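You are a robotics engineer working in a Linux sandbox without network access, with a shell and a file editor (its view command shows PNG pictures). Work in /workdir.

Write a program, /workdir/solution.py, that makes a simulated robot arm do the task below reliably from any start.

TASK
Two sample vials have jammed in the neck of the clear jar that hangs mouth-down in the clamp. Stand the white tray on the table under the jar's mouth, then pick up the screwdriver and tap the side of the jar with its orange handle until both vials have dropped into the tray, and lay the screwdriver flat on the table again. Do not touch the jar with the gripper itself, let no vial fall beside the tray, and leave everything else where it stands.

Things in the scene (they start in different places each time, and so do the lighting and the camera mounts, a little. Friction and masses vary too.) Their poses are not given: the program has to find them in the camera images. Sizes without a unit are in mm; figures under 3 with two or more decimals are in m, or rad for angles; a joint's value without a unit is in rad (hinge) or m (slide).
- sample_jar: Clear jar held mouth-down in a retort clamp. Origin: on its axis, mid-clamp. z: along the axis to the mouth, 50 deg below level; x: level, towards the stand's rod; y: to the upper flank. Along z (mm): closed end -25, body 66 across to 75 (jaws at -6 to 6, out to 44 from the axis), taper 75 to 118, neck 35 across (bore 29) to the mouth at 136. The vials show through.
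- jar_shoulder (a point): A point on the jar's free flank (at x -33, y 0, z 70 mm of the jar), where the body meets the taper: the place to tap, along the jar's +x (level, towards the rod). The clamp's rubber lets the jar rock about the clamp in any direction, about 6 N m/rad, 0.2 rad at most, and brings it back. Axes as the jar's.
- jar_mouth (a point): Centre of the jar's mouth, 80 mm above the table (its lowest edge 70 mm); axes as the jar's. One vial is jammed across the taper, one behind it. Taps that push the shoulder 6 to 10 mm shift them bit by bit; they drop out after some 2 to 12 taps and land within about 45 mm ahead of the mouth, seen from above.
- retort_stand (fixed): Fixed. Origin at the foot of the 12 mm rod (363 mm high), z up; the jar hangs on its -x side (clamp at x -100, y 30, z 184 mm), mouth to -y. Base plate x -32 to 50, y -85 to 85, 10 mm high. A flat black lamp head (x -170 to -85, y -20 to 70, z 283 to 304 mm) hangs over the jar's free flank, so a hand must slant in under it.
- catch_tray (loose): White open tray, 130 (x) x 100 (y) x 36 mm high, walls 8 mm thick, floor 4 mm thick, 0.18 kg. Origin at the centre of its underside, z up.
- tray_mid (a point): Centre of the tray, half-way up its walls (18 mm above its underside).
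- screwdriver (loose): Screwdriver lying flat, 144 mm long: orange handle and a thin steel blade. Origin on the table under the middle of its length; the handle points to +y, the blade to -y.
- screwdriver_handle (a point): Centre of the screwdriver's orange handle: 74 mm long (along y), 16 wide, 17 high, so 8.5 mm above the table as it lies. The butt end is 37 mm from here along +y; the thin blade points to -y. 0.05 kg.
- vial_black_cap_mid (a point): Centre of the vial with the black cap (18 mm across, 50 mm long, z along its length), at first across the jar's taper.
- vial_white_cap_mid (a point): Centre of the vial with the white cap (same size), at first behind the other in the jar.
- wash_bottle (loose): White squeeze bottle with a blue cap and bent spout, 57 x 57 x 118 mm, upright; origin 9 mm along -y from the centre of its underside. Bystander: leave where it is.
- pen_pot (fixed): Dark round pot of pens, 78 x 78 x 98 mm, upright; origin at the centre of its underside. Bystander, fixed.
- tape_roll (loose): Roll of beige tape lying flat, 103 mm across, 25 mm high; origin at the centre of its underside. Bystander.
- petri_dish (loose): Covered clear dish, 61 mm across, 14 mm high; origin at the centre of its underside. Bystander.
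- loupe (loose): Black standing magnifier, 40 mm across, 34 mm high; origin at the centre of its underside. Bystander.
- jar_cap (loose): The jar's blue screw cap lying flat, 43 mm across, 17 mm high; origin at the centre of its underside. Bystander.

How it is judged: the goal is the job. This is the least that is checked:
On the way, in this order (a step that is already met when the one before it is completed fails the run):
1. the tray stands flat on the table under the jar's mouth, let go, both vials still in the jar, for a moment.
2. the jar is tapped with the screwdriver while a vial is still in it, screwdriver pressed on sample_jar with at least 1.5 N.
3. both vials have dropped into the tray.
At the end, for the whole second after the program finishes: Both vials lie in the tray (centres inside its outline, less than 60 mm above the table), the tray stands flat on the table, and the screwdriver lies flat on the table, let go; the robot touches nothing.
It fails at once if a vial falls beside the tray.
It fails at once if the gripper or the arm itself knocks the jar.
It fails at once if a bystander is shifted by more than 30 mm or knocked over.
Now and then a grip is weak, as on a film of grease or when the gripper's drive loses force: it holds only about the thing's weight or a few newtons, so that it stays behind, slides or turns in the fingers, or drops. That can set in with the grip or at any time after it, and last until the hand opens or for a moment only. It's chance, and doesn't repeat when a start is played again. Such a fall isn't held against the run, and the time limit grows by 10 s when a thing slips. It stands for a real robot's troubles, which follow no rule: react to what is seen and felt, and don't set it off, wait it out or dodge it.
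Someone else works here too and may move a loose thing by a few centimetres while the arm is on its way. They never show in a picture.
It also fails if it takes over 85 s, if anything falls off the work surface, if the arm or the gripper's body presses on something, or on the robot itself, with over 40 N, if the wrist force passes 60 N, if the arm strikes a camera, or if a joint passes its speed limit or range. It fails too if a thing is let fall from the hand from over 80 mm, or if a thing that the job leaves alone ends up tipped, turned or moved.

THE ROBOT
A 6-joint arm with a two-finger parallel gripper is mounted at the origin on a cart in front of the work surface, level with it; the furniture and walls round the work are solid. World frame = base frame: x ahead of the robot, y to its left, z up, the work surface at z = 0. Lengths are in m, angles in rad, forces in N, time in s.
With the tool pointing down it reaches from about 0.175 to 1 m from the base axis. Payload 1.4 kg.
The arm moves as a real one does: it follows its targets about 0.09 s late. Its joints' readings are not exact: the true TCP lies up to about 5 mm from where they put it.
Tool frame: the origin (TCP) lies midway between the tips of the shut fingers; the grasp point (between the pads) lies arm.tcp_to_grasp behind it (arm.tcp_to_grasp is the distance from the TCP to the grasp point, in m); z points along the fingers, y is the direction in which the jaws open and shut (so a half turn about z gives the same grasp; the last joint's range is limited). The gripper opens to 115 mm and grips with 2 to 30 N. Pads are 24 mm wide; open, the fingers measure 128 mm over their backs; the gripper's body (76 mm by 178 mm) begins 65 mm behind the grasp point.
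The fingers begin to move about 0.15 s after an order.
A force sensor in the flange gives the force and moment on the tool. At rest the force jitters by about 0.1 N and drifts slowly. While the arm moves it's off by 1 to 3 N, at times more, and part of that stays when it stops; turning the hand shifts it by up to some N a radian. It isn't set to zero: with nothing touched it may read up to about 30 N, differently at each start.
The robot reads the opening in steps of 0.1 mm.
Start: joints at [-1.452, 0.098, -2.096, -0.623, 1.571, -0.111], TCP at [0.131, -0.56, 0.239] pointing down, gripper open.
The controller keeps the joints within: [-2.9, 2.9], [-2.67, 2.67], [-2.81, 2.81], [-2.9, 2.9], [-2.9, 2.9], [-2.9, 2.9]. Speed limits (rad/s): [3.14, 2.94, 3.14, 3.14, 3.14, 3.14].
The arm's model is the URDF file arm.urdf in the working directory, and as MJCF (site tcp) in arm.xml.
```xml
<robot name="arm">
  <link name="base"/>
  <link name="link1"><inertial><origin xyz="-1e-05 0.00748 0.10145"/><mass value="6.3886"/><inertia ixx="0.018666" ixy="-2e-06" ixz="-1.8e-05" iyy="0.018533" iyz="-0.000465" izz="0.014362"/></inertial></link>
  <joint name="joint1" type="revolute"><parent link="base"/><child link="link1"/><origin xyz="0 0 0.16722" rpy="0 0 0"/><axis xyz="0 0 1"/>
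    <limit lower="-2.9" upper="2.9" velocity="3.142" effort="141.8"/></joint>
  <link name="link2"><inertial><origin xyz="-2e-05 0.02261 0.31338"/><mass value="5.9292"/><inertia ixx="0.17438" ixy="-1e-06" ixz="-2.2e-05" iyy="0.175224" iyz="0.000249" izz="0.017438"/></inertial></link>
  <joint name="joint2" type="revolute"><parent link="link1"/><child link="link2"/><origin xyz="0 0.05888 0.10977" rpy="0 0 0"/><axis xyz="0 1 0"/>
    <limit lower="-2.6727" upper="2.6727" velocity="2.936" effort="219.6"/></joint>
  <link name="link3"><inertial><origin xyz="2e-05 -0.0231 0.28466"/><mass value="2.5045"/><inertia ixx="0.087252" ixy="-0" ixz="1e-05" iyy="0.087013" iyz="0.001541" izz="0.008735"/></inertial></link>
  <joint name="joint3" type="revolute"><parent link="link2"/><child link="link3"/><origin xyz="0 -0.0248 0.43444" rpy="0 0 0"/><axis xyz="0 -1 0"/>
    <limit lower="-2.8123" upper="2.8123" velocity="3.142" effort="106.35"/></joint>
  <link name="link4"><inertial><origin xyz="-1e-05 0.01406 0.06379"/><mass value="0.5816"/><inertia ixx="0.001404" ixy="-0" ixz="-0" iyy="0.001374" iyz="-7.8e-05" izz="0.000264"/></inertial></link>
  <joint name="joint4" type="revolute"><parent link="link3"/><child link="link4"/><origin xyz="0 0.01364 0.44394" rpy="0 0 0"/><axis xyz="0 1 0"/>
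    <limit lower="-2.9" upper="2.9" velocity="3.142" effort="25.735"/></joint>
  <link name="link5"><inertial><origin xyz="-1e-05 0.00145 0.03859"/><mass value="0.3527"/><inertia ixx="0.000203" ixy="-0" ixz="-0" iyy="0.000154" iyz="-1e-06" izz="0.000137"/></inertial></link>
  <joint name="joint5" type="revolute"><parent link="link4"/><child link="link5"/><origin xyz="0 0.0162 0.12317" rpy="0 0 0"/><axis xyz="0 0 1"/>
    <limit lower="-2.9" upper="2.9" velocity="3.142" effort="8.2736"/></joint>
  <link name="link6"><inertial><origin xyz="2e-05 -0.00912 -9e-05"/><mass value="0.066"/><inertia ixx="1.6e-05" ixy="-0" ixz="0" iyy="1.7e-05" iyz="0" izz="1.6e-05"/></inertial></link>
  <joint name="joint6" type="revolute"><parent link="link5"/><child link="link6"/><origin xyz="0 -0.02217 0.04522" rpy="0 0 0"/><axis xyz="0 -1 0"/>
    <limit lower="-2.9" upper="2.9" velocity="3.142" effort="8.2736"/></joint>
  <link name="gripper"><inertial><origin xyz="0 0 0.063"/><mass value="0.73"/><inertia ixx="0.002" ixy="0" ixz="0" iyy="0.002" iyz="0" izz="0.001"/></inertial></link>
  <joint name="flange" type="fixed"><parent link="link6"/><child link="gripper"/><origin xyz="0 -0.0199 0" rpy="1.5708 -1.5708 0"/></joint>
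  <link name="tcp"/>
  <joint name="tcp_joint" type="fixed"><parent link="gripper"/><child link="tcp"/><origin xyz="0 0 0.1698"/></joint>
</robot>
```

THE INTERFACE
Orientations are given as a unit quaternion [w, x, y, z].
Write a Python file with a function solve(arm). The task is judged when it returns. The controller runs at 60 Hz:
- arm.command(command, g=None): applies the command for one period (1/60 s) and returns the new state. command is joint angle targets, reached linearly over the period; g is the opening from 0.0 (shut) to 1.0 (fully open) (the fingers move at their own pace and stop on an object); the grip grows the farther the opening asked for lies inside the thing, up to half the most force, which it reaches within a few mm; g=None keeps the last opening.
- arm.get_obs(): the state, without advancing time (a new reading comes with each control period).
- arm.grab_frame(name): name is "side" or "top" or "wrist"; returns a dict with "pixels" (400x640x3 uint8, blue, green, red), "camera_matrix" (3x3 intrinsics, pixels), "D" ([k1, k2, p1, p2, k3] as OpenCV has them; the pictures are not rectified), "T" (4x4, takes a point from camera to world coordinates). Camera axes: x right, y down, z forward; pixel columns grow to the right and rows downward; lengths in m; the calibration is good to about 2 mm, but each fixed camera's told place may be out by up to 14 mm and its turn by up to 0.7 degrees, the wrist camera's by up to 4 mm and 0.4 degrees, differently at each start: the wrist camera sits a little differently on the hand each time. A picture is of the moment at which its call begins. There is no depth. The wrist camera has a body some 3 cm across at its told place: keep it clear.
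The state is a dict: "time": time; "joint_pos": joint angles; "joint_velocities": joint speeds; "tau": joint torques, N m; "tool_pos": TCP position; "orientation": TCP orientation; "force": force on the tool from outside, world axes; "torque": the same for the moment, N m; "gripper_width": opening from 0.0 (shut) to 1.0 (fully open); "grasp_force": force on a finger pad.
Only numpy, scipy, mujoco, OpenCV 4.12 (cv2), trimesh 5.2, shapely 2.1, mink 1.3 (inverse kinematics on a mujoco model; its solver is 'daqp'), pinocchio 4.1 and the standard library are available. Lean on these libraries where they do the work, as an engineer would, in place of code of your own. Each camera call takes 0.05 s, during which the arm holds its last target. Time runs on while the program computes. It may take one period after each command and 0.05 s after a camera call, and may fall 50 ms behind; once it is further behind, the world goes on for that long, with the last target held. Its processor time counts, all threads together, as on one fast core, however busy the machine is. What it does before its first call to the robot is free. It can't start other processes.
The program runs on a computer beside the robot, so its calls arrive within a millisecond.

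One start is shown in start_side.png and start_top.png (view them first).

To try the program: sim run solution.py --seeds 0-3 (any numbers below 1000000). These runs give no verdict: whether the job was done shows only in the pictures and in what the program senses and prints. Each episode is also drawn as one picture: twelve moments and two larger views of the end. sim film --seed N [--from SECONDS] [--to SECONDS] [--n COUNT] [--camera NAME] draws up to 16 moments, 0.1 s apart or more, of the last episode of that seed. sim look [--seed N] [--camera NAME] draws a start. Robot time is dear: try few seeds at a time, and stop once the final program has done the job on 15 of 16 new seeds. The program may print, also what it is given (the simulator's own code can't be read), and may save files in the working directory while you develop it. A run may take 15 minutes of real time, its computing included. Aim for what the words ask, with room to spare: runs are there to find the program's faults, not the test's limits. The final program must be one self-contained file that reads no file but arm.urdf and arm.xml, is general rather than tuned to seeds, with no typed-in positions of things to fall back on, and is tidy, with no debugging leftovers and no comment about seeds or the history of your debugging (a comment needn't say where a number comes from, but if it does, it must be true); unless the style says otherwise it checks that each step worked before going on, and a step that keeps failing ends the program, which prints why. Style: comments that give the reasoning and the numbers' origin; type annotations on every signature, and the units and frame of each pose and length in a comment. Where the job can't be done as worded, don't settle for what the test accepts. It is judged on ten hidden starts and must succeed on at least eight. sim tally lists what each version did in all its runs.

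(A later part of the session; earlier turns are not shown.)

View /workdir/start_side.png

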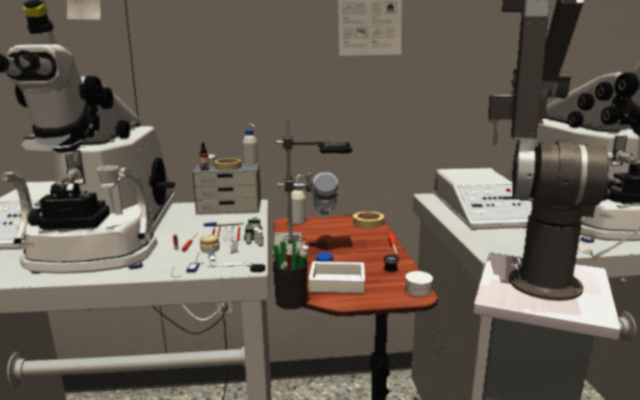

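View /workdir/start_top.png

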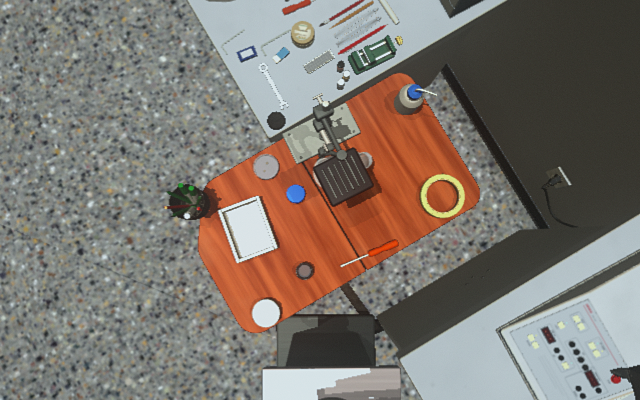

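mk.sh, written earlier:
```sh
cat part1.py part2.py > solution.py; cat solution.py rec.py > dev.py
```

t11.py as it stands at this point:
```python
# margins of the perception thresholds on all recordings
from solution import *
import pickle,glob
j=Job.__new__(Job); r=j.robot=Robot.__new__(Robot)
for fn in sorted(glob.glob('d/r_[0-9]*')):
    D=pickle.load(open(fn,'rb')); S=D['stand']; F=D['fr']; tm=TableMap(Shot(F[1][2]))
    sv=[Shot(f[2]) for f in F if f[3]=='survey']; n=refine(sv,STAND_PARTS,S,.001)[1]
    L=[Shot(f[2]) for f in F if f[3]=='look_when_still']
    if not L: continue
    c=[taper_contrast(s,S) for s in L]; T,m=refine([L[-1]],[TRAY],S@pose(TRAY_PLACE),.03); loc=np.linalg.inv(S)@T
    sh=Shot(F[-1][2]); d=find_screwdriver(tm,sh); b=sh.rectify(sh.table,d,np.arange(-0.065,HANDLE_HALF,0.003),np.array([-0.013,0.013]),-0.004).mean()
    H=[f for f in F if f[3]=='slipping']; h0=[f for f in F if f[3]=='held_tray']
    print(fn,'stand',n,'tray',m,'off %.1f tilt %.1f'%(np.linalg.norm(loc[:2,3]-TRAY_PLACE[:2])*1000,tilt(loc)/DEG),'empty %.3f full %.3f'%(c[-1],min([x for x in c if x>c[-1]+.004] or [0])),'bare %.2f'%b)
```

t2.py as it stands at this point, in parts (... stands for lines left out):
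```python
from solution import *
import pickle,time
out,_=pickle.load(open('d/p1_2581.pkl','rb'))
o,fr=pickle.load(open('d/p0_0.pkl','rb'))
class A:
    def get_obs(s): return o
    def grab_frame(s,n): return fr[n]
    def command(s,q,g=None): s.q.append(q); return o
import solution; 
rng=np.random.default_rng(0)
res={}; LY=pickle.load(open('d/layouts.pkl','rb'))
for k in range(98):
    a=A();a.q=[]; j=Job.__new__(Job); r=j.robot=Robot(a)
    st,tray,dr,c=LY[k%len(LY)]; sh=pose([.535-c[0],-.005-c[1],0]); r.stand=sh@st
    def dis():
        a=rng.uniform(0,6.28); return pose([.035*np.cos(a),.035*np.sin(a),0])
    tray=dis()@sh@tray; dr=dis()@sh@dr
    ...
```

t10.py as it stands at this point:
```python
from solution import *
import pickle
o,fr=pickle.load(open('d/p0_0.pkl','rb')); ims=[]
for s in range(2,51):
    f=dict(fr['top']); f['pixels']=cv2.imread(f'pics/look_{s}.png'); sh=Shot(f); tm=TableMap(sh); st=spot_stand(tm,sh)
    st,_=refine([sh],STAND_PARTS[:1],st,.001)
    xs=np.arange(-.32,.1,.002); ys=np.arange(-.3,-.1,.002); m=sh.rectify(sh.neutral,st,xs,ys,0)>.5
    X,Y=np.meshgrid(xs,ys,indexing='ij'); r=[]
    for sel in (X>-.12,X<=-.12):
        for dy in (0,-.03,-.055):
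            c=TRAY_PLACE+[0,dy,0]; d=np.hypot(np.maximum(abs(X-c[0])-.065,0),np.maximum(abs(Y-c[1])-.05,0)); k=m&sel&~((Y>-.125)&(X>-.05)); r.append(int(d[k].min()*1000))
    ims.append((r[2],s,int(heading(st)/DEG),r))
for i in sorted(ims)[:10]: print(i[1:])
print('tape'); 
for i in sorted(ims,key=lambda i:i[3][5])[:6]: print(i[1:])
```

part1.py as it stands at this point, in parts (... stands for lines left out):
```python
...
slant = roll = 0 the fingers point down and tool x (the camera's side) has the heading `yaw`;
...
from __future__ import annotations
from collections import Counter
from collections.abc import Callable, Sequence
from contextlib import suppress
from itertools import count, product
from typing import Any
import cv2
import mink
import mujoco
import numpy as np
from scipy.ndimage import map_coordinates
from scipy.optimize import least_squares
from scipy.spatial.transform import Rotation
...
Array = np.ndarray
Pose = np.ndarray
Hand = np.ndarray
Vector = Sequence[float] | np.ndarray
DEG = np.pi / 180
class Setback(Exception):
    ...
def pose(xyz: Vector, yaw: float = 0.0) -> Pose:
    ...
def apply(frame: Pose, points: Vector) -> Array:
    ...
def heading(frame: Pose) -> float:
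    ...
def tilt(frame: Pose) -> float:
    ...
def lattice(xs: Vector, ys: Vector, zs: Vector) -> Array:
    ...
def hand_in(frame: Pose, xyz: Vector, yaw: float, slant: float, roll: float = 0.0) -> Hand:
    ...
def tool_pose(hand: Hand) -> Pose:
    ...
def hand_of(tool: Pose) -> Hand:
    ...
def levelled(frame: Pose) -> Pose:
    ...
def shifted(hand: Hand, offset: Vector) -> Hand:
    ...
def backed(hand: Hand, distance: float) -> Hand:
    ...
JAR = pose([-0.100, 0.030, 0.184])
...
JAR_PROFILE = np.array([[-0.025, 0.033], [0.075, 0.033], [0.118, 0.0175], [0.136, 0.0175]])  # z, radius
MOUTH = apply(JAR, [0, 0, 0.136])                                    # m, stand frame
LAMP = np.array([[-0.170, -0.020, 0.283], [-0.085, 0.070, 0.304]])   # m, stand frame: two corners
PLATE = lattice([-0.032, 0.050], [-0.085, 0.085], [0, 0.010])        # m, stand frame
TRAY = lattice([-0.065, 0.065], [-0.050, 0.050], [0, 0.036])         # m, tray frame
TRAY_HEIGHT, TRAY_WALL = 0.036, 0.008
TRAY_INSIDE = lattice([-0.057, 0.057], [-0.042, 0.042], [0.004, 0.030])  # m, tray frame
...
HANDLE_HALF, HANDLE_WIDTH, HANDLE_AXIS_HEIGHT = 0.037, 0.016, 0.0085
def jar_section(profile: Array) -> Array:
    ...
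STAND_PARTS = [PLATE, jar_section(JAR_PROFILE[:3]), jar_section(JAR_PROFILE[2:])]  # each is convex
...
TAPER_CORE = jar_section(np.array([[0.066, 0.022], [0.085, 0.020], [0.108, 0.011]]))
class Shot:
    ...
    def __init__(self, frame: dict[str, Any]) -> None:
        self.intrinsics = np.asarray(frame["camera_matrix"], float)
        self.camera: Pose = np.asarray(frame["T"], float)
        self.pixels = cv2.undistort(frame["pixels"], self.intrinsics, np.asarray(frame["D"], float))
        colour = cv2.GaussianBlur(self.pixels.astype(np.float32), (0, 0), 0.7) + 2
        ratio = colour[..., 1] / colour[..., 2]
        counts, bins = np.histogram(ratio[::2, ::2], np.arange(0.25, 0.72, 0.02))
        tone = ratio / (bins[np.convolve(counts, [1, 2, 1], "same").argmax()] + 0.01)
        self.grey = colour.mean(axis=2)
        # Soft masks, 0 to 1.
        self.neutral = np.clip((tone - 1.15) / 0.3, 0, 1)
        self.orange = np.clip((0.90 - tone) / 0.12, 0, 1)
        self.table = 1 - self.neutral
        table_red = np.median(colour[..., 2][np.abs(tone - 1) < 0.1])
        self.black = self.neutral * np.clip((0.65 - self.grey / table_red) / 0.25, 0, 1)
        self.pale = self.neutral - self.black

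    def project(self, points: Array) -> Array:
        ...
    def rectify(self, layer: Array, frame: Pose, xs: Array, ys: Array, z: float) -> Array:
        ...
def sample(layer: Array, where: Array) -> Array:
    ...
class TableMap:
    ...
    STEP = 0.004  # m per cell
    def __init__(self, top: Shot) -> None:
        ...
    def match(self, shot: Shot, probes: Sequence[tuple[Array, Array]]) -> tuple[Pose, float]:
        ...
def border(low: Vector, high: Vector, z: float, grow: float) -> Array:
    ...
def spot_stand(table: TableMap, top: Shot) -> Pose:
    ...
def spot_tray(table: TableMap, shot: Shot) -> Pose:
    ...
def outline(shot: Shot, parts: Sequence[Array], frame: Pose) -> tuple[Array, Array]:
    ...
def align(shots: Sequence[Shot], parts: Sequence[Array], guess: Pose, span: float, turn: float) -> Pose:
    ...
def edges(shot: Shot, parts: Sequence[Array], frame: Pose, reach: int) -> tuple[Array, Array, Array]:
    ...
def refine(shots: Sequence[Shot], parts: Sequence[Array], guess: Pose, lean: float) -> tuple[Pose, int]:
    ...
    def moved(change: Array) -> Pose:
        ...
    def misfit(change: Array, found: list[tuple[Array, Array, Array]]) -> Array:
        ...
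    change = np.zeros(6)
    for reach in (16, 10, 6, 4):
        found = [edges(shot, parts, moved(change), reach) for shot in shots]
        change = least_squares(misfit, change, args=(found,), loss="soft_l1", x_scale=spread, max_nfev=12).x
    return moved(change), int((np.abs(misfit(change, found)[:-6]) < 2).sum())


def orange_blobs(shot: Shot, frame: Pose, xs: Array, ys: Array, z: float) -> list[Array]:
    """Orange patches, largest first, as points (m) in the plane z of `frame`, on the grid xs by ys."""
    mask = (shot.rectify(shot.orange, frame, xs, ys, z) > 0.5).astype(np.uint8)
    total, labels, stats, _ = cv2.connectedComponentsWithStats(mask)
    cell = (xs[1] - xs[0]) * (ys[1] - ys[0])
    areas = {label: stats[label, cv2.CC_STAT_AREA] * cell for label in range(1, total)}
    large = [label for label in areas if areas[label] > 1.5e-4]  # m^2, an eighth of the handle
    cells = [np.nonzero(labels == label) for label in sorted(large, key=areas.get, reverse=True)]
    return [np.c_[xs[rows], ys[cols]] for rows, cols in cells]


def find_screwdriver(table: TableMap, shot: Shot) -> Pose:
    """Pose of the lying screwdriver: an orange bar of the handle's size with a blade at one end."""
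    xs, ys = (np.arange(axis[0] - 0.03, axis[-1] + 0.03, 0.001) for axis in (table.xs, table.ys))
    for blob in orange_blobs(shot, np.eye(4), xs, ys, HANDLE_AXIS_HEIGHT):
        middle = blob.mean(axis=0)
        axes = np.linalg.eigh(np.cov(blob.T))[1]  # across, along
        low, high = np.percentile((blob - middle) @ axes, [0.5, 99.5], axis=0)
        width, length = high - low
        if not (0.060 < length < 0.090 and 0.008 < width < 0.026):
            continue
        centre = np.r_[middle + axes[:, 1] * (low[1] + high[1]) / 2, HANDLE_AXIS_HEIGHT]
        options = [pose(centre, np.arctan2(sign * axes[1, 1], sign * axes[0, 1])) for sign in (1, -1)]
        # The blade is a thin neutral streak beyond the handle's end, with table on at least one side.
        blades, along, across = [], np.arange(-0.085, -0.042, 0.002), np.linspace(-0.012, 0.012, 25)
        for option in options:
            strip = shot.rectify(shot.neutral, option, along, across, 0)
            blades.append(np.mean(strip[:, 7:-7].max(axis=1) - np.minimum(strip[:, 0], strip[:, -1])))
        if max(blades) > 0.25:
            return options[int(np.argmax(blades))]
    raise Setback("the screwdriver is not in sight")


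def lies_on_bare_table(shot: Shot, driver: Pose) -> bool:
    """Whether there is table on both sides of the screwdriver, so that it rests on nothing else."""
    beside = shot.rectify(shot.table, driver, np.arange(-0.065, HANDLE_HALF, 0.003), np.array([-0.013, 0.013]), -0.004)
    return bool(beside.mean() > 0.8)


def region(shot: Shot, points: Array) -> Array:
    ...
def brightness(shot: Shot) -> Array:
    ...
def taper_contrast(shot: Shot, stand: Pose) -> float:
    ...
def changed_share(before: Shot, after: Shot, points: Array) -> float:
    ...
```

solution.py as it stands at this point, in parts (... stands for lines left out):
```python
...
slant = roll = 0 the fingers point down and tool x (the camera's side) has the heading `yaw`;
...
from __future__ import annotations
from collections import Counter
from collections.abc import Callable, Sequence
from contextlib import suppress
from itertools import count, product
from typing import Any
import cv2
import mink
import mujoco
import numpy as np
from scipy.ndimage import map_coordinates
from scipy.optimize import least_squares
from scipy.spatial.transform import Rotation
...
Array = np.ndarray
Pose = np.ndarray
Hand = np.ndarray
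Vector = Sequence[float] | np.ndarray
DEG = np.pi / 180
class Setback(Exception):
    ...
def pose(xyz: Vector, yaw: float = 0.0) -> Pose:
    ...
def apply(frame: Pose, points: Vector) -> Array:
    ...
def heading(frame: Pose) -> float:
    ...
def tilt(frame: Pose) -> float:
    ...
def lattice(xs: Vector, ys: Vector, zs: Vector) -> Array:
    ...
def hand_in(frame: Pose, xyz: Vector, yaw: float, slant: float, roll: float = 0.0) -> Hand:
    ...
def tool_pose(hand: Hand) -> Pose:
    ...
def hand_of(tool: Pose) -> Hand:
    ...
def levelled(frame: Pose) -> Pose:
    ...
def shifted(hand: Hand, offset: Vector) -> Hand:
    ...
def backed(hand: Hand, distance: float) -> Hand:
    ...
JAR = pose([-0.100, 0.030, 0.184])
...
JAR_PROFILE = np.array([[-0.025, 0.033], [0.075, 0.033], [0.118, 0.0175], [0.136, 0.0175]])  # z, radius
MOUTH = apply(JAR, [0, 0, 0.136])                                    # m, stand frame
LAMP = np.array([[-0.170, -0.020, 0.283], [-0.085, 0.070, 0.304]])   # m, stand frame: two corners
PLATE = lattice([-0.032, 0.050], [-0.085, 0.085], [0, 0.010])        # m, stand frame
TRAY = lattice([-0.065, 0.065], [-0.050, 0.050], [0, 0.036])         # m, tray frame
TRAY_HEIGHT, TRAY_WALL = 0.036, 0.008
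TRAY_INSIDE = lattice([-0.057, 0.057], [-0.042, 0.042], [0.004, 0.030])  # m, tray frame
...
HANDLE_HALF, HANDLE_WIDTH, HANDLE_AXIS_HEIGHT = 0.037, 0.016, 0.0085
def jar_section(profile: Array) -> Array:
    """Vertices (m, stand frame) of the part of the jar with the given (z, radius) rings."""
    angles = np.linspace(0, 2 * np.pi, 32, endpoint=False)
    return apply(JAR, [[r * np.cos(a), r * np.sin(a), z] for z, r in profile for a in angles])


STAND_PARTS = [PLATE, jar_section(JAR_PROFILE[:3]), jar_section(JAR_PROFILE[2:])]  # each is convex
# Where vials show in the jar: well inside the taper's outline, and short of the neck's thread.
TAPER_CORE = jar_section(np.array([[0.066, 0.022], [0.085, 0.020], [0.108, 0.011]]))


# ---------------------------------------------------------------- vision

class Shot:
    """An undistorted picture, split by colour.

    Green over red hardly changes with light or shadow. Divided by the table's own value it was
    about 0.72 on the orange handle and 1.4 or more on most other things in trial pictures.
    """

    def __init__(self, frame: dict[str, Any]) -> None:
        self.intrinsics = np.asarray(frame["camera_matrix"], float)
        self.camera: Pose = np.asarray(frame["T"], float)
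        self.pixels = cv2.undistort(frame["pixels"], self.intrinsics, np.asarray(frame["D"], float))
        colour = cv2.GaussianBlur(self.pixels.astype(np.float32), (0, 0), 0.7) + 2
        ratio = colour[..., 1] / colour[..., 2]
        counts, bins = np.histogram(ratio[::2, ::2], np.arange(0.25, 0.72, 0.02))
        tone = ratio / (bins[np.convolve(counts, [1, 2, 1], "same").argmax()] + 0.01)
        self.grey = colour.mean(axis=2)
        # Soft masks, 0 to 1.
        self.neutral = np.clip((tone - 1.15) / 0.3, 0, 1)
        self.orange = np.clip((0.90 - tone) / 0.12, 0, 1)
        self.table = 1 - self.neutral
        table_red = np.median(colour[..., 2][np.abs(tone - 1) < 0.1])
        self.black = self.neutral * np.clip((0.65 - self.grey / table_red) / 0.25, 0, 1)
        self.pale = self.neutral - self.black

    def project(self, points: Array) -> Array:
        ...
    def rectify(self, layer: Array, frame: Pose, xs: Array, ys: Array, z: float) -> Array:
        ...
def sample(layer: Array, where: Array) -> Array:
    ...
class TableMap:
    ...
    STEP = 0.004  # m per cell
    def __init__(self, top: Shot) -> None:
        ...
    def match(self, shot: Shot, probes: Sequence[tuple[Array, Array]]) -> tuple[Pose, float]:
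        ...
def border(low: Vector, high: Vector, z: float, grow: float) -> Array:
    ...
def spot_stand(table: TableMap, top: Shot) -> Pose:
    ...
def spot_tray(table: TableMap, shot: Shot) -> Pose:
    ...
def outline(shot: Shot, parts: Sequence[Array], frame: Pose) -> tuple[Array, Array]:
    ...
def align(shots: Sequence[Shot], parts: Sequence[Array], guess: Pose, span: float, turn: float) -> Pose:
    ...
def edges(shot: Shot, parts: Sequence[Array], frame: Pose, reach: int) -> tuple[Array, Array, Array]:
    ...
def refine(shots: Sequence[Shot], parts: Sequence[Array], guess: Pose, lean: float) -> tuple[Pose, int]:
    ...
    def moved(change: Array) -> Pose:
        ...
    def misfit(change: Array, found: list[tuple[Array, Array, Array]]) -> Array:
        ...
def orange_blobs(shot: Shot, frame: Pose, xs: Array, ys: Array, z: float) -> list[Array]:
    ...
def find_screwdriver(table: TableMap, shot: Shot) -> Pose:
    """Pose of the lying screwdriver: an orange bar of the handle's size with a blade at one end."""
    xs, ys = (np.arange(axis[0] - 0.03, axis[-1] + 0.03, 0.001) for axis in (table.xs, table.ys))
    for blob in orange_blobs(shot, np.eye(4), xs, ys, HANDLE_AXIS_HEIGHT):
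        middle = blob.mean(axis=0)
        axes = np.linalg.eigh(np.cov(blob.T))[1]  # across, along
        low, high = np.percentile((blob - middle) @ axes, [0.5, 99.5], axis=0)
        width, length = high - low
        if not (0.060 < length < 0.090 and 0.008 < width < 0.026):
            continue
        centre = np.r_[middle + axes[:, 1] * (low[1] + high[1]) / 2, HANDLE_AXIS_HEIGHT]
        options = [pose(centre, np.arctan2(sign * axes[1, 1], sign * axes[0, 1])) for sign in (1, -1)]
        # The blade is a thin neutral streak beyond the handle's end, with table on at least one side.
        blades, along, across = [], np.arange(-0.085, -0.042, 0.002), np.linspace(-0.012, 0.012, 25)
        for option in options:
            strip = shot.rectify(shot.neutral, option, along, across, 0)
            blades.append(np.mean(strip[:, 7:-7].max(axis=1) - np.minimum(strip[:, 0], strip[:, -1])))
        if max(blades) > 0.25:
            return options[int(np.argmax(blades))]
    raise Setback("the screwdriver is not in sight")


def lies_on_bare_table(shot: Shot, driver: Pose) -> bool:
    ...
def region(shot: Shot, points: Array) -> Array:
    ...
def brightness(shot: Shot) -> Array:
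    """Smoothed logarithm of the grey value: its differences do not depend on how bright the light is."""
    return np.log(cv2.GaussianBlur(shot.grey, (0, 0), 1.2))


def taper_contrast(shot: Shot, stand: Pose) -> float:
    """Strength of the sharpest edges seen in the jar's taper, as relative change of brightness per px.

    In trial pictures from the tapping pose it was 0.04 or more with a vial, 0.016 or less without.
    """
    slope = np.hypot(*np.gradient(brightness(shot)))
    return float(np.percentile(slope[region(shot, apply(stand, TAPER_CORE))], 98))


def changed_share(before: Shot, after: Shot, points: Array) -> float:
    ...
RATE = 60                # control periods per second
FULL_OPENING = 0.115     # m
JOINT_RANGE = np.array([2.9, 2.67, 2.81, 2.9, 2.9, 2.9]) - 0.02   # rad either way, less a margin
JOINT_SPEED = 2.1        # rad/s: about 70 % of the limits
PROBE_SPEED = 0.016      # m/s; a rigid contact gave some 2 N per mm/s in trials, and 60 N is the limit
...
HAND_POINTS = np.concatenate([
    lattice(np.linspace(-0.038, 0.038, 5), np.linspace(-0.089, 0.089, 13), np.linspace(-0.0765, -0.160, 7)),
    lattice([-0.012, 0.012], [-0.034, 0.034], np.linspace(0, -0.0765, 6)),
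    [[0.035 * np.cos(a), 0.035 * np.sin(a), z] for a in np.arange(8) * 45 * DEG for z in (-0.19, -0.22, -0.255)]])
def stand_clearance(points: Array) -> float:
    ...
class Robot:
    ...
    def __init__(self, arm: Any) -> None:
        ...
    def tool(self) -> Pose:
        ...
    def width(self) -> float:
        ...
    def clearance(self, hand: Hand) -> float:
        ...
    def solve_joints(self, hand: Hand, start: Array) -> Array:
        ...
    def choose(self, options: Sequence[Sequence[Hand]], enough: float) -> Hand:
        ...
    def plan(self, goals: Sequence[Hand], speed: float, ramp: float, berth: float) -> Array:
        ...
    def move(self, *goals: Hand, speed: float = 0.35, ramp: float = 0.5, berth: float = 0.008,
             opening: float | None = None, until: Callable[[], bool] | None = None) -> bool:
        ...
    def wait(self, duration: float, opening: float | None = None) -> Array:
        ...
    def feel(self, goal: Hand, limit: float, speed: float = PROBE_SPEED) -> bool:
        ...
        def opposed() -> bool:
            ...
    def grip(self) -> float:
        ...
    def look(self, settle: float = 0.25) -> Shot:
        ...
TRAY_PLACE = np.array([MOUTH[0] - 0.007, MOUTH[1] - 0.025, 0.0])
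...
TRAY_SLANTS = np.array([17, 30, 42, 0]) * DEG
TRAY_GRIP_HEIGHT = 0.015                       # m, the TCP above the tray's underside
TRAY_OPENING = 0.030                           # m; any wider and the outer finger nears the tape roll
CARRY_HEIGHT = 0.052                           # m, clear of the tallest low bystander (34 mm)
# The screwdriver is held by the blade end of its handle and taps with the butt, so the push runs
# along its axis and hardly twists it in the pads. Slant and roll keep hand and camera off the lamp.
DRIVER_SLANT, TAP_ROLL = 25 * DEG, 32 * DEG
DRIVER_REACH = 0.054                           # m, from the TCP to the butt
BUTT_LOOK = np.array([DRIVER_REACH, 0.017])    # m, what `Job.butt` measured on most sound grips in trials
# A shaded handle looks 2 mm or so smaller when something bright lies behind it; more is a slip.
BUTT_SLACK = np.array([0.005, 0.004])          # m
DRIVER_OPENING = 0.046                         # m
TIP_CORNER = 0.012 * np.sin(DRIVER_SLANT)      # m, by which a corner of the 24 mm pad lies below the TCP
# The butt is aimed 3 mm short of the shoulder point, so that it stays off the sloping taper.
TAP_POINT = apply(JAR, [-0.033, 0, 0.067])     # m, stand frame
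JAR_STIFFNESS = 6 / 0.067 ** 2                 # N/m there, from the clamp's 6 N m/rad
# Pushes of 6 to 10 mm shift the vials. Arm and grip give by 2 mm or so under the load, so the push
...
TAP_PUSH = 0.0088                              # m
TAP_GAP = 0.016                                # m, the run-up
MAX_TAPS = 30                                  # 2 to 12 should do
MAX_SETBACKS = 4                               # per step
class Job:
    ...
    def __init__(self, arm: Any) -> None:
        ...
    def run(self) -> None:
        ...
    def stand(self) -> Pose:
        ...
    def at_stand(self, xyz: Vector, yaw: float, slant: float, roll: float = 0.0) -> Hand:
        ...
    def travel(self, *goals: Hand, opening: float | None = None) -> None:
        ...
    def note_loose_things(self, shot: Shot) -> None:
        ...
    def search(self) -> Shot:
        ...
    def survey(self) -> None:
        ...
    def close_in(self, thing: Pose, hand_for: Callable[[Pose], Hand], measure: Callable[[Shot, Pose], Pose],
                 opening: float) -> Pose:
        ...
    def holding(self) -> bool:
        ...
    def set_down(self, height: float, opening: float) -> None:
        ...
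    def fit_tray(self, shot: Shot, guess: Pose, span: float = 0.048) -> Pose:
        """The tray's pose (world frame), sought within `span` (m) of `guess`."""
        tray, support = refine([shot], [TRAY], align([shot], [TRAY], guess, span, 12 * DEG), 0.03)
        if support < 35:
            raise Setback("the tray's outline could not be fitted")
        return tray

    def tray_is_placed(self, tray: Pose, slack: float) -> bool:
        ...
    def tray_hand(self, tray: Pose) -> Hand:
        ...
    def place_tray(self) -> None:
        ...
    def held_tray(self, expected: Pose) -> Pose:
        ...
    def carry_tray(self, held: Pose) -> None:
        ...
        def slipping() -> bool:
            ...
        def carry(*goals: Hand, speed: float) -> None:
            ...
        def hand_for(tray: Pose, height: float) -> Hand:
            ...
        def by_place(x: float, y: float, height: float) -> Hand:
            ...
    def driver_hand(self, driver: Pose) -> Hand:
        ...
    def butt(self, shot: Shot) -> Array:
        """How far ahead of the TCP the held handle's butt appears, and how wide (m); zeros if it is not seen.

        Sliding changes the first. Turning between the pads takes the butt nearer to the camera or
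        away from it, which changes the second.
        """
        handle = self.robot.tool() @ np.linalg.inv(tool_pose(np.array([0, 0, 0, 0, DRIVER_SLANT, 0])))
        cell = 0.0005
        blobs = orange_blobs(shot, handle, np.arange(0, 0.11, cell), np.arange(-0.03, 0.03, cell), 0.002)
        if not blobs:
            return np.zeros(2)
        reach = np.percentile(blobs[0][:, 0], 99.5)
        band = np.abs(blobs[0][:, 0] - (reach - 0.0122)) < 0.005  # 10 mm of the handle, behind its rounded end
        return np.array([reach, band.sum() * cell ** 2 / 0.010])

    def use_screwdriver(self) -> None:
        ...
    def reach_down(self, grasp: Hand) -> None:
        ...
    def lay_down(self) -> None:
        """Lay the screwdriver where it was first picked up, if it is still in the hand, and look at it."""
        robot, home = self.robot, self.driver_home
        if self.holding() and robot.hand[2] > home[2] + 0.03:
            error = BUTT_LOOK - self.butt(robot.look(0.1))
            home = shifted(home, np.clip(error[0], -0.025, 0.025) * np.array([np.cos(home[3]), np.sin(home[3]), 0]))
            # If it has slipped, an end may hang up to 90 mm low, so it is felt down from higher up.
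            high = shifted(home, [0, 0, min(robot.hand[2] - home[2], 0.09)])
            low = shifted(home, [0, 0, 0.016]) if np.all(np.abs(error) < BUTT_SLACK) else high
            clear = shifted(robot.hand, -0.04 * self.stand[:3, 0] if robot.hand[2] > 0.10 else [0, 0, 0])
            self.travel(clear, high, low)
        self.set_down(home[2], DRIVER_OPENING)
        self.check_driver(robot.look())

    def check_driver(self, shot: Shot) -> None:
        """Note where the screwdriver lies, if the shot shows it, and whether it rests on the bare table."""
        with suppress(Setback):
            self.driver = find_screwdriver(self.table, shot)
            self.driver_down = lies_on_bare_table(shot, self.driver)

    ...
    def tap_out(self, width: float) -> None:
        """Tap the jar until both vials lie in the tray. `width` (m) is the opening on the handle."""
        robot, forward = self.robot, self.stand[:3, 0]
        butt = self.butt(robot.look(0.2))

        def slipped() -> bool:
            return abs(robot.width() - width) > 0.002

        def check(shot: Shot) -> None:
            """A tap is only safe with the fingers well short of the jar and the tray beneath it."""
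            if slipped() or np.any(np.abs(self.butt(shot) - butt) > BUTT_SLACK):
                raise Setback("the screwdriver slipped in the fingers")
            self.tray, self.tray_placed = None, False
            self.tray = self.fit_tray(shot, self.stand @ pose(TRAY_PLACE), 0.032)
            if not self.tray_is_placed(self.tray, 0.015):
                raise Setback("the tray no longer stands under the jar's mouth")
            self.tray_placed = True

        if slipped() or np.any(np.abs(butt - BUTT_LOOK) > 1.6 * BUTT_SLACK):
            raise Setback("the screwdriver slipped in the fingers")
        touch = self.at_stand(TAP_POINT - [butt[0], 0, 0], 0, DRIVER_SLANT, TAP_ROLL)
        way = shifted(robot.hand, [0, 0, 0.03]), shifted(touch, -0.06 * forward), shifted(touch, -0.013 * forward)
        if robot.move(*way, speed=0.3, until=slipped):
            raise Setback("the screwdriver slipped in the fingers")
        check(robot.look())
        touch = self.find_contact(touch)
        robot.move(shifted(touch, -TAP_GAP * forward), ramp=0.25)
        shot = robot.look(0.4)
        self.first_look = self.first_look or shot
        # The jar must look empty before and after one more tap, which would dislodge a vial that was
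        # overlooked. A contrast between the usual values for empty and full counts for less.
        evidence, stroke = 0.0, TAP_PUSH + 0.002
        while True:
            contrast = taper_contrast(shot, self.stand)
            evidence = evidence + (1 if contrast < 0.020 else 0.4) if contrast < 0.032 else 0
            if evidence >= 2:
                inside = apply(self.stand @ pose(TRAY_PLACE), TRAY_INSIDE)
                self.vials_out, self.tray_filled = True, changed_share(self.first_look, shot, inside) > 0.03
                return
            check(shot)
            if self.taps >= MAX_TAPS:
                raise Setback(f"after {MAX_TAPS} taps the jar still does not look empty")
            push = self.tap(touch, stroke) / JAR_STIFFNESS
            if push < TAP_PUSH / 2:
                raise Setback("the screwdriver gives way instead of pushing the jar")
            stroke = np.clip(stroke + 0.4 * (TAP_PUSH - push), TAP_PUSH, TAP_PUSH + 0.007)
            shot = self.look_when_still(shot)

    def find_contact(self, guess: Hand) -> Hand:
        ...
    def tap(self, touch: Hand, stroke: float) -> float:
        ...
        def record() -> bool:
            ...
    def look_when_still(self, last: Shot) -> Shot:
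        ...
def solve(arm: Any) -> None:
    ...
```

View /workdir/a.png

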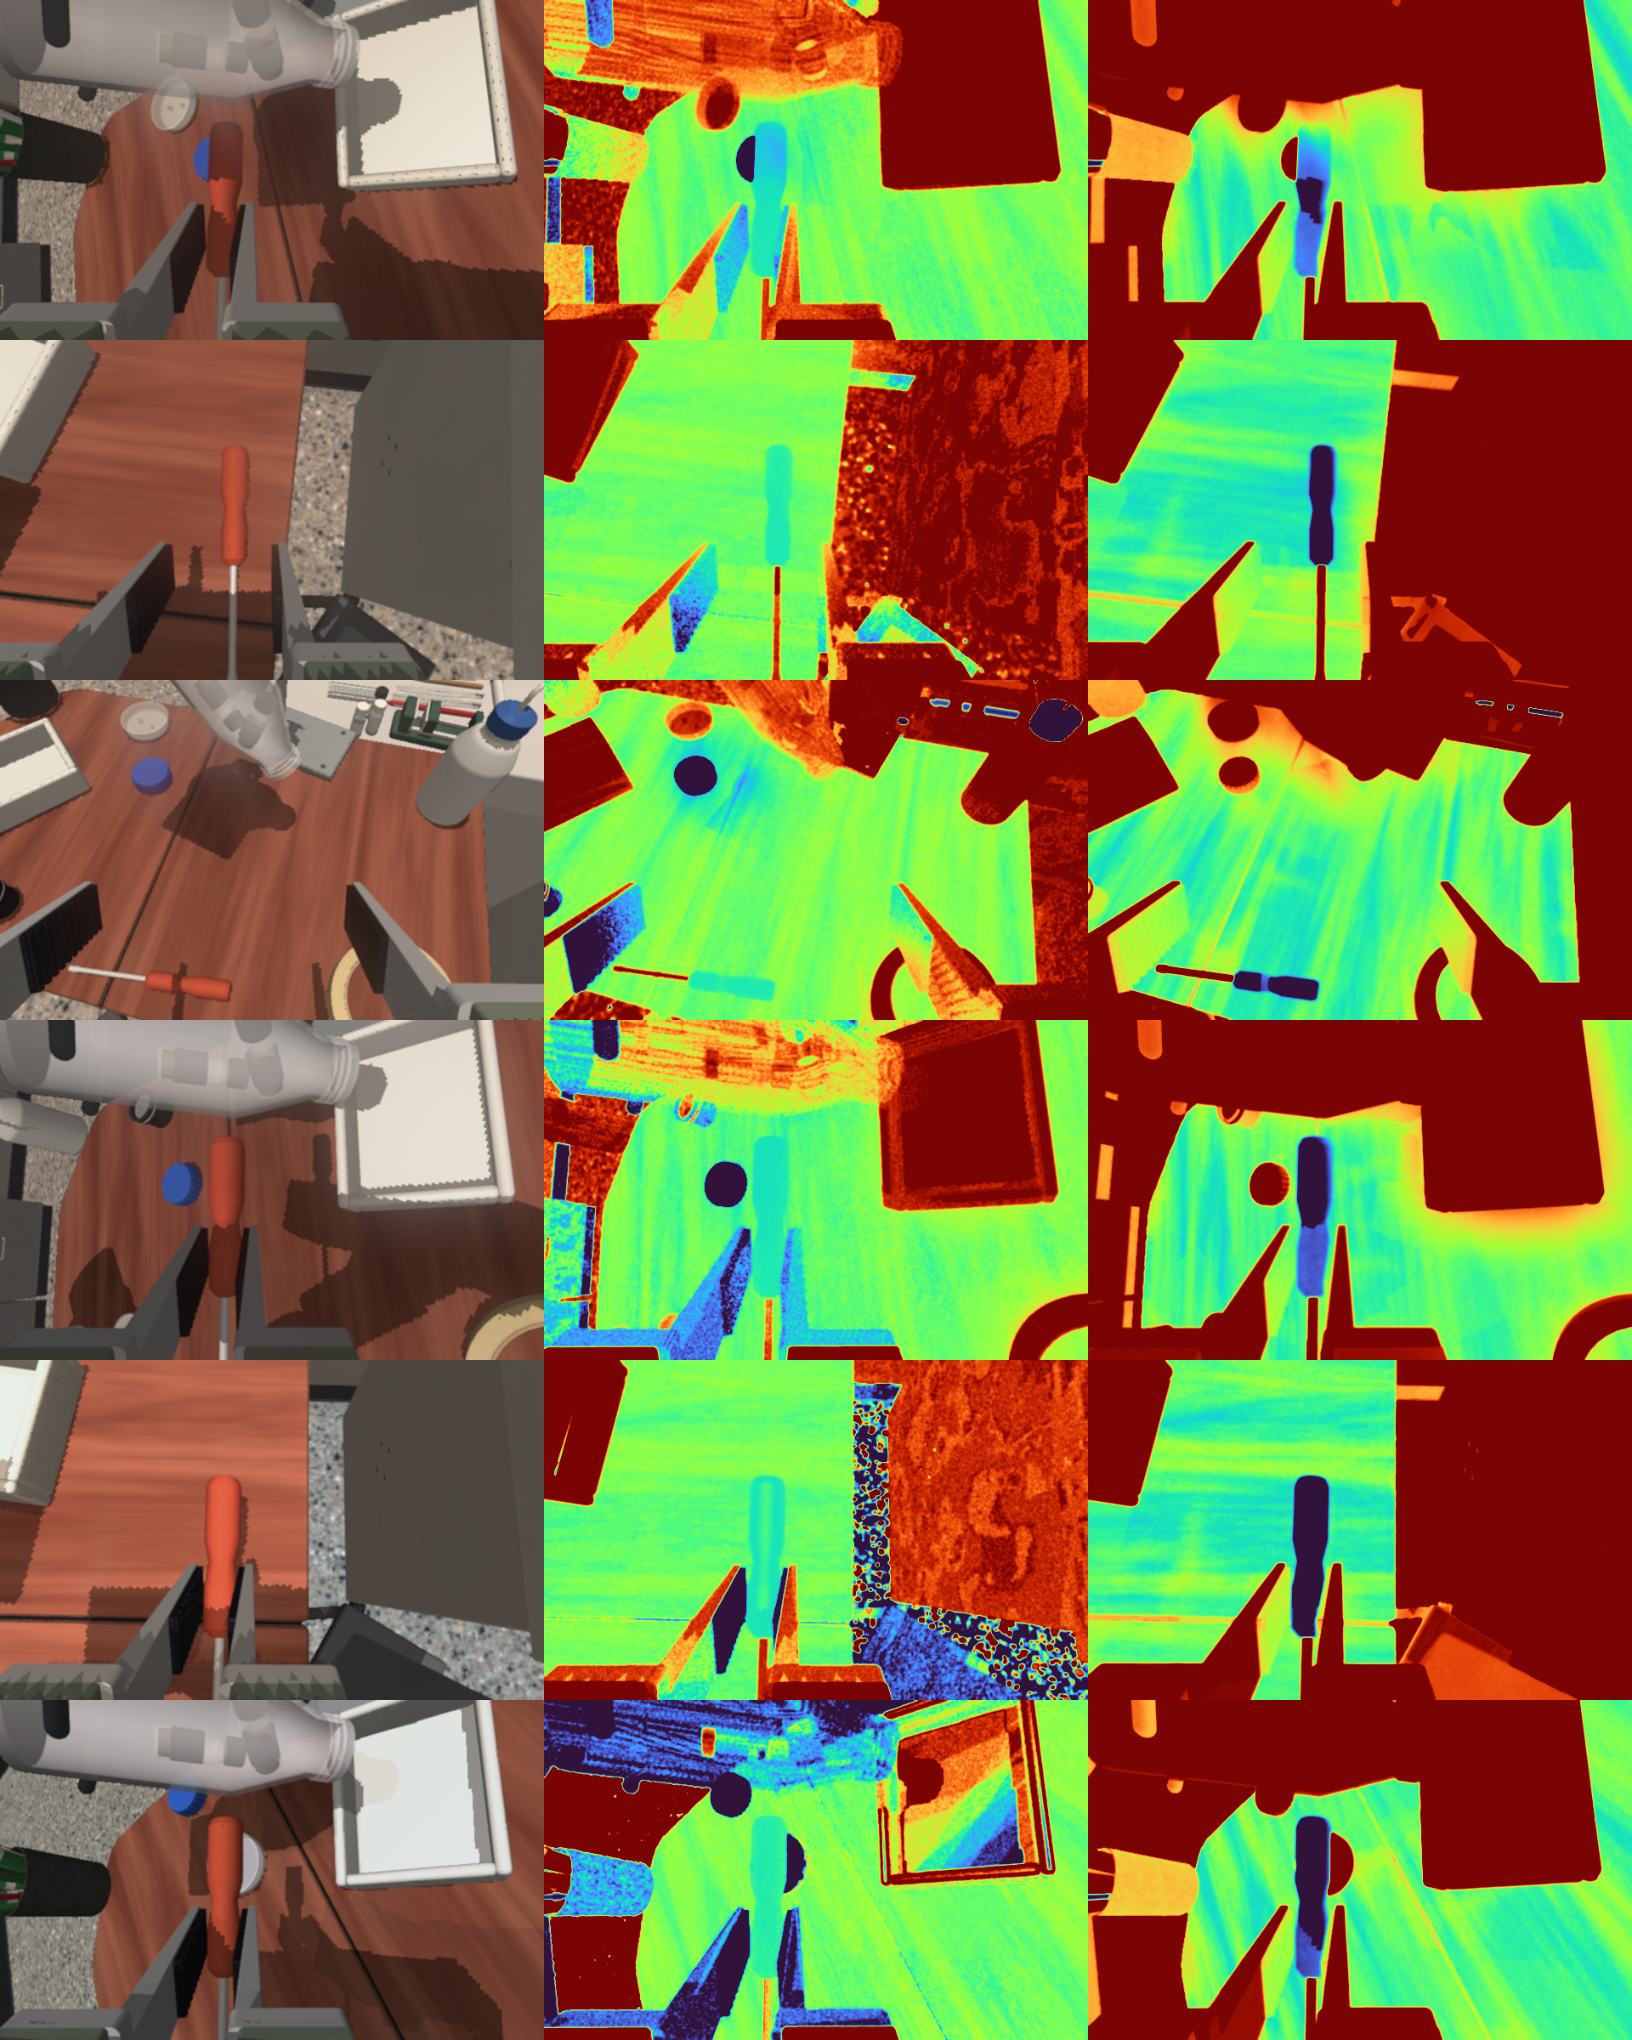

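```bash
cd /workdir; python - <<'E'
s=open('part1.py').read()
s=s.replace("self.orange = np.clip((0.90 - tone) / 0.12, 0, 1)","self.orange = np.clip((0.92 - tone) / 0.08, 0, 1)")
a=s.index("    Green over red hardly");b=s.index('    """',a)
s=s[:a]+'''    Green over red hardly changes with light or shadow. Divided by the table's own value, in trial
    pictures it was about 0.75 on the orange handle, over 0.91 on the table's grain and 1.4 or more on
    most other things. The limit for orange lies close to the grain, as lens haze pales the handle.
'''+s[b:]
s=s.replace("it was 0.04 or more with a vial, 0.016 or less without.","it was 0.03 or more with a vial, 0.02 or less without.")
s=s.replace("""        blades, along""","""        blades, along""")
open('part1.py','w').write(s)
s=open('part2.py').read()
s=s.replace("""# A shaded handle looks 2 mm or so smaller when something bright lies behind it; more is a slip.
BUTT_SLACK = np.array([0.005, 0.004])          # m""","BUTT_SLACK = np.array([0.005, 0.0025])         # m, by which light and haze may change that")
s=s.replace('''        away from it, which changes the second.
''','''        away from it, which changes the second. This needs bare table behind the handle: beside the
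        bright jar and tray, glare can wash out its colour.
''')
s=s.replace("if support < 35:","if support < 28:")
a=s.index("            error = BUTT_LOOK");b=s.index("        self.set_down(home[2]")
s=s[:a]+'''            # If it has turned in the pads, an end may hang up to 90 mm low: stay high and look first.
            clear = shifted(robot.hand, -0.04 * self.stand[:3, 0] if robot.hand[2] > 0.10 else [0, 0, 0])
            self.travel(clear, shifted(home, [0, 0, min(robot.hand[2] - home[2], 0.09)]))
            error = BUTT_LOOK - self.butt(robot.look(0.15))
            if np.all(np.abs(error) < BUTT_SLACK):
                self.travel(shifted(home, [0, 0, 0.016]))
            else:  # Make up for sliding, so that the blade does not land on a neighbour.
                self.travel(shifted(robot.hand, np.clip(error[0], 0, 0.015) * pose([0, 0, 0], home[3])[:3, 0]))
'''+s[b:]
s=s.replace('''and whether it rests on the bare table."""''','''and whether that is its old place or bare table."""''')
s=s.replace('''            self.driver_down = lies_on_bare_table(shot, self.driver)
''','''            grip = apply(self.driver, [HANDLE_HALF - DRIVER_REACH, 0, 0])  # m, world frame
            at_home = self.driver_home is not None and np.linalg.norm((grip - self.driver_home[:3])[:2]) < 0.008
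            self.driver_down = at_home or lies_on_bare_table(shot, self.driver)
''')
s=s.replace('''            """A tap is only safe with the fingers well short of the jar and the tray beneath it."""
            if slipped() or np.any(np.abs(self.butt(shot) - butt) > BUTT_SLACK):''','''            """A tap is only safe with the screwdriver in the hand and the tray beneath the mouth."""
            if slipped():''')
s=s.replace("TAP_POINT - [butt[0], 0, 0]","TAP_POINT - [max(butt[0], DRIVER_REACH), 0, 0]")
s=s.replace('''            if push < TAP_PUSH / 2:
''','''            if push < TAP_PUSH / 2:  # it has slid or turned in the pads
''')
open('part2.py','w').write(s)
E
sh mk.sh; awk 'length>120{print FNR}' solution.py; sed -n '/    def tap_out/,/^def solve/p' solution.py
cat > t14.py <<'E'
from solution import *
import pickle,glob
np.set_printoptions(precision=1,suppress=True,linewidth=170)
j=Job.__new__(Job); j.robot=Robot.__new__(Robot)
for fn in glob.glob('d/r_[0-9]*'):
    D=pickle.load(open(fn,'rb')); F=D['fr']; top=Shot(F[1][2]); tm=TableMap(top); v=[]; e=[]
    for n,o,f,w in F:
        if w in('tap_out',) and o['tool_pos'][2]<.09: j.robot.state=o; v.append(j.butt(Shot(f))*1000)
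        if w=='close_in' and abs(o['gripper_width']*115-46)<.5:
            sh=Shot(f); e.append(find_screwdriver(tm,sh)[:2,3]*1000)
    print(fn,np.array(v).ravel(),np.array(e[:2]).ravel(),find_screwdriver(tm,top)[:2,3]*1000)
o,fr=pickle.load(open('d/p0_0.pkl','rb')); LY=pickle.load(open('d/layouts.pkl','rb')); bad=[]
for s in range(2,51):
    f=dict(fr['top']); f['pixels']=cv2.imread(f'pics/look_{s}.png'); sh=Shot(f)
    try: bad.append(round(np.linalg.norm(find_screwdriver(TableMap(sh),sh)-LY[s-2][2])*1000))
    except Setback: bad.append(None)
print(bad)
E
python t14.py; python t7.py 3 | grep -v '^[^|]*not yet[^|]*| Done'
```

```text
    def tap_out(self, width: float) -> None:
        """Tap the jar until both vials lie in the tray. `width` (m) is the opening on the handle."""
        robot, forward = self.robot, self.stand[:3, 0]
        butt = self.butt(robot.look(0.2))

        def slipped() -> bool:
            return abs(robot.width() - width) > 0.002

        def check(shot: Shot) -> None:
            """A tap is only safe with the screwdriver in the hand and the tray beneath the mouth."""
            if slipped():
                raise Setback("the screwdriver slipped in the fingers")
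            self.tray, self.tray_placed = None, False
            self.tray = self.fit_tray(shot, self.stand @ pose(TRAY_PLACE), 0.032)
            if not self.tray_is_placed(self.tray, 0.015):
                raise Setback("the tray no longer stands under the jar's mouth")
            self.tray_placed = True

        if slipped() or np.any(np.abs(butt - BUTT_LOOK) > 1.6 * BUTT_SLACK):
            raise Setback("the screwdriver slipped in the fingers")
        touch = self.at_stand(TAP_POINT - [max(butt[0], DRIVER_REACH), 0, 0], 0, DRIVER_SLANT, TAP_ROLL)
        way = shifted(robot.hand, [0, 0, 0.03]), shifted(touch, -0.06 * forward), shifted(touch, -0.013 * forward)
        if robot.move(*way, speed=0.3, until=slipped):
            raise Setback("the screwdriver slipped in the fingers")
        check(robot.look())
        touch = self.find_contact(touch)
        robot.move(shifted(touch, -TAP_GAP * forward), ramp=0.25)
        shot = robot.look(0.4)
        self.first_look = self.first_look or shot
        # The jar must look empty before and after one more tap, which would dislodge a vial that was
        # overlooked. A contrast between the usual values for empty and full counts for less.
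        evidence, stroke = 0.0, TAP_PUSH + 0.002
        while True:
            contrast = taper_contrast(shot, self.stand)
            evidence = evidence + (1 if contrast < 0.020 else 0.4) if contrast < 0.032 else 0
            if evidence >= 2:
                inside = apply(self.stand @ pose(TRAY_PLACE), TRAY_INSIDE)
                self.vials_out, self.tray_filled = True, changed_share(self.first_look, shot, inside) > 0.03
                return
            check(shot)
            if self.taps >= MAX_TAPS:
                raise Setback(f"after {MAX_TAPS} taps the jar still does not look empty")
            push = self.tap(touch, stroke) / JAR_STIFFNESS
            if push < TAP_PUSH / 2:  # it has slid or turned in the pads
                raise Setback("the screwdriver gives way instead of pushing the jar")
            stroke = np.clip(stroke + 0.4 * (TAP_PUSH - push), TAP_PUSH, TAP_PUSH + 0.007)
            shot = self.look_when_still(shot)

    def find_contact(self, guess: Hand) -> Hand:
        """Feel along the tapping direction for the hand at which the butt just meets the jar."""
        robot, forward = self.robot, self.stand[:3, 0]
        zero = robot.wait(0.1)
        if not robot.feel(shifted(guess, 0.012 * forward), 3.0):
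            raise Setback("the screwdriver did not meet the jar")
        pressed = (zero - robot.wait(0.2)) @ forward / JAR_STIFFNESS  # m, by which the jar has given
        return shifted(guess, ((robot.state["tool_pos"] - guess[:3]) @ forward - pressed) * forward)

    def tap(self, touch: Hand, stroke: float) -> float:
        """One brisk tap, ordered `stroke` (m) beyond `touch`, and back. Returns the peak force (N)."""
        robot, forward = self.robot, self.stand[:3, 0]
        zero = robot.wait(0.1)
        forces = []

        def record() -> bool:
            forces.append((zero - robot.state["force"]) @ forward)
            return False

        robot.move(shifted(touch, stroke * forward), speed=0.2, ramp=0.12, until=record)
        robot.move(shifted(touch, -TAP_GAP * forward), speed=0.2, ramp=0.12, until=record)  # the lag puts the peak here
        self.taps += 1
        return float(max(forces))

    def look_when_still(self, last: Shot) -> Shot:
        """Look once the vials rest: a tap while one slides out could fling it past the tray."""
        taper = apply(self.stand, TAPER_CORE)
        for _ in range(5):
            shot = self.robot.look(0.4)
            if changed_share(last, shot, taper) < 0.08:
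                break
            last = shot
        return shot


def solve(arm: Any) -> None:
d/r_6443.pkl [53.5 17.2] [ 442.6 -103.   442.7 -103.2] [ 425.  -102.8]
Traceback (most recent call last):
  File "/workdir/t14.py", line 11, in <module>
    print(fn,np.array(v).ravel(),np.array(e[:2]).ravel(),find_screwdriver(tm,top)[:2,3]*1000)
                                                         ~~~~~~~~~~~~~~~~^^^^^^^^
  File "/workdir/solution.py", line 346, in find_screwdriver
    raise Setback("the screwdriver is not in sight")
solution.Setback: the screwdriver is not in sight
```

```bash
cd /workdir; python - <<'E'
s=open('part1.py').read()
s=s.replace("""        # Soft masks, 0 to 1.
""","""        self.redness = 1 - tone  # how much redder than the table
        # Soft masks, 0 to 1.
""").replace("        self.orange = np.clip((0.92 - tone) / 0.08, 0, 1)\n","")
s=s.replace("""pictures it was about 0.75 on the orange handle, over 0.91 on the table's grain and 1.4 or more on
    most other things. The limit for orange lies close to the grain, as lens haze pales the handle.""","""wrist pictures it was about 0.75 on the orange handle, mostly over 0.91 on the table's grain and
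    1.4 or more on most other things.""")
a=s.index("def orange_blobs");b=s.index("    total, labels")
s=s[:a]+'''def orange_blobs(redness: Array, limit: float, xs: Array, ys: Array) -> list[Array]:
    """Patches redder than `limit`, largest first, as points (m) of the grid xs by ys that `redness` covers."""
    mask = (redness > limit).astype(np.uint8)
'''+s[b:]
a=s.index("    for blob in orange_blobs(shot");b=s.index("def lies_on_bare")
s=s[:a]+'''    redness = shot.rectify(shot.redness, np.eye(4), xs, ys, HANDLE_AXIS_HEIGHT)
    # A low limit keeps a handle paled by haze whole, and a high one parts it from red grain in the
    # wood, so try several and take the bar whose length is most nearly right.
    finds = []
    for blob in (blob for limit in (0.12, 0.16, 0.20) for blob in orange_blobs(redness, limit, xs, ys)):
        middle = blob.mean(axis=0)
        axes = np.linalg.eigh(np.cov(blob.T))[1]  # across, along
        low, high = np.percentile((blob - middle) @ axes, [0.5, 99.5], axis=0)
        width, length = high - low
        if not (0.060 < length < 0.090 and 0.008 < width < 0.026):
            continue
        centre = np.r_[middle + axes[:, 1] * (low[1] + high[1]) / 2, HANDLE_AXIS_HEIGHT]
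        options = [pose(centre, np.arctan2(sign * axes[1, 1], sign * axes[0, 1])) for sign in (1, -1)]
        # The blade is a thin neutral streak beyond the handle's end, with table on at least one side.
        blades, along, across = [], np.arange(-0.085, -0.042, 0.002), np.linspace(-0.012, 0.012, 25)
        for option in options:
            strip = shot.rectify(shot.neutral, option, along, across, 0)
            blades.append(np.mean(strip[:, 7:-7].max(axis=1) - np.minimum(strip[:, 0], strip[:, -1])))
        if max(blades) > 0.25:
            finds.append((abs(length - 2 * HANDLE_HALF), options[int(np.argmax(blades))]))
    if not finds:
        raise Setback("the screwdriver is not in sight")
    return min(finds, key=lambda find: find[0])[1]


'''+s[b:]
open('part1.py','w').write(s)
s=open('part2.py').read()
s=s.replace("        blobs = orange_blobs(shot, handle, np.arange(0, 0.11, cell), np.arange(-0.03, 0.03, cell), 0.002)\n","""        xs, ys = np.arange(0, 0.11, cell), np.arange(-0.03, 0.03, cell)
        blobs = orange_blobs(shot.rectify(shot.redness, handle, xs, ys, 0.002), 0.12, xs, ys)
""").replace("cell = 0.0005\n","cell = 0.0005  # m\n")
open('part2.py','w').write(s)
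E
sh mk.sh; python t14.py; python t7.py 3 | grep -v '^[^|]*not yet[^|]*| Done'
```

```text
d/r_6443.pkl [53.5 17.3] [ 442.5 -102.9  442.6 -103. ] [ 425.2 -103.2]
d/r_5856.pkl [54.  17.1] [ 457.6 -128.8  457.6 -128.8] [ 467.5 -115.1]
d/r_4508.pkl [54.  17.4] [ 459.5 -124.   459.3 -124. ] [ 451.4 -136.6]
d/r_2581.pkl [54.5 18. ] [451.4 -67.6 451.3 -67.7] [455.5 -64.5]
d/r_5466.pkl [54.  17.1] [ 440.6 -118.5  440.8 -118.7] [ 454.2 -107.3]
d/r_9343.pkl [54.  17.2] [ 437.5 -119.8  437.5 -119.9] [ 420.8 -113.4]
d/r_54.pkl [55.  17.5] [442.1 -78.5 441.9 -78.3] [449.3 -75.5]
d/r_4602.pkl [54.5 17.5] [ 426.3 -112.5  426.2 -112.4] [411.2 -93.8]
d/r_7911.pkl [54.5 17.8] [444.  -69.3 444.  -69.3] [443.7 -72.2]
d/r_635.pkl [54. 17.] [ 434.2 -135.   434.3 -135.1] [ 436.5 -106.8]
d/r_2044.pkl [50.  16.6] [ 419.9 -110.4  420.  -110.4] [413.6 -91. ]
d/r_1778.pkl [54.  17.3 54.  17.8] [ 443.1 -105.   443.2 -104.9] [455.5 -77.8]
d/r_4839.pkl [54.5 17.7] [431.5 -79.1 431.7 -79. ] [428.2 -63.3]
d/r_3016.pkl [51.  16.4 54.  17.5 54.  17.5 54.  17.5] [ 443.5 -131.7  443.4 -132.3] [ 444.6 -121.3]
d/r_4856.pkl [54.  17.1] [ 451.6 -103.7  451.7 -103.8] [ 443.4 -123.6]
d/r_785.pkl [54.5 17.9] [429.  -97.3 428.9 -97.2] [ 425.1 -108. ]
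d/r_5031.pkl [54.  17.8] [437.3 -96.4 437.3 -96.3] [ 432.7 -101.7]
d/r_320.pkl [54.  17.3] [426.1 -95.7 426.2 -95.9] [423. -83.]
[4, 1, 2, 8, 4, 3, 5, 1, 6, 1, 9, 1, 2, 15, 0, 1, 1, 7, 3, 4, 4, 1, 12, 0, 1, 1, 11, 9, 1, 6, 1, 0, 4, 5, 3, 3, 3, 6, 5, 1, 1, 1, 6, 2, 9, 8, 5, 9, 2]
```

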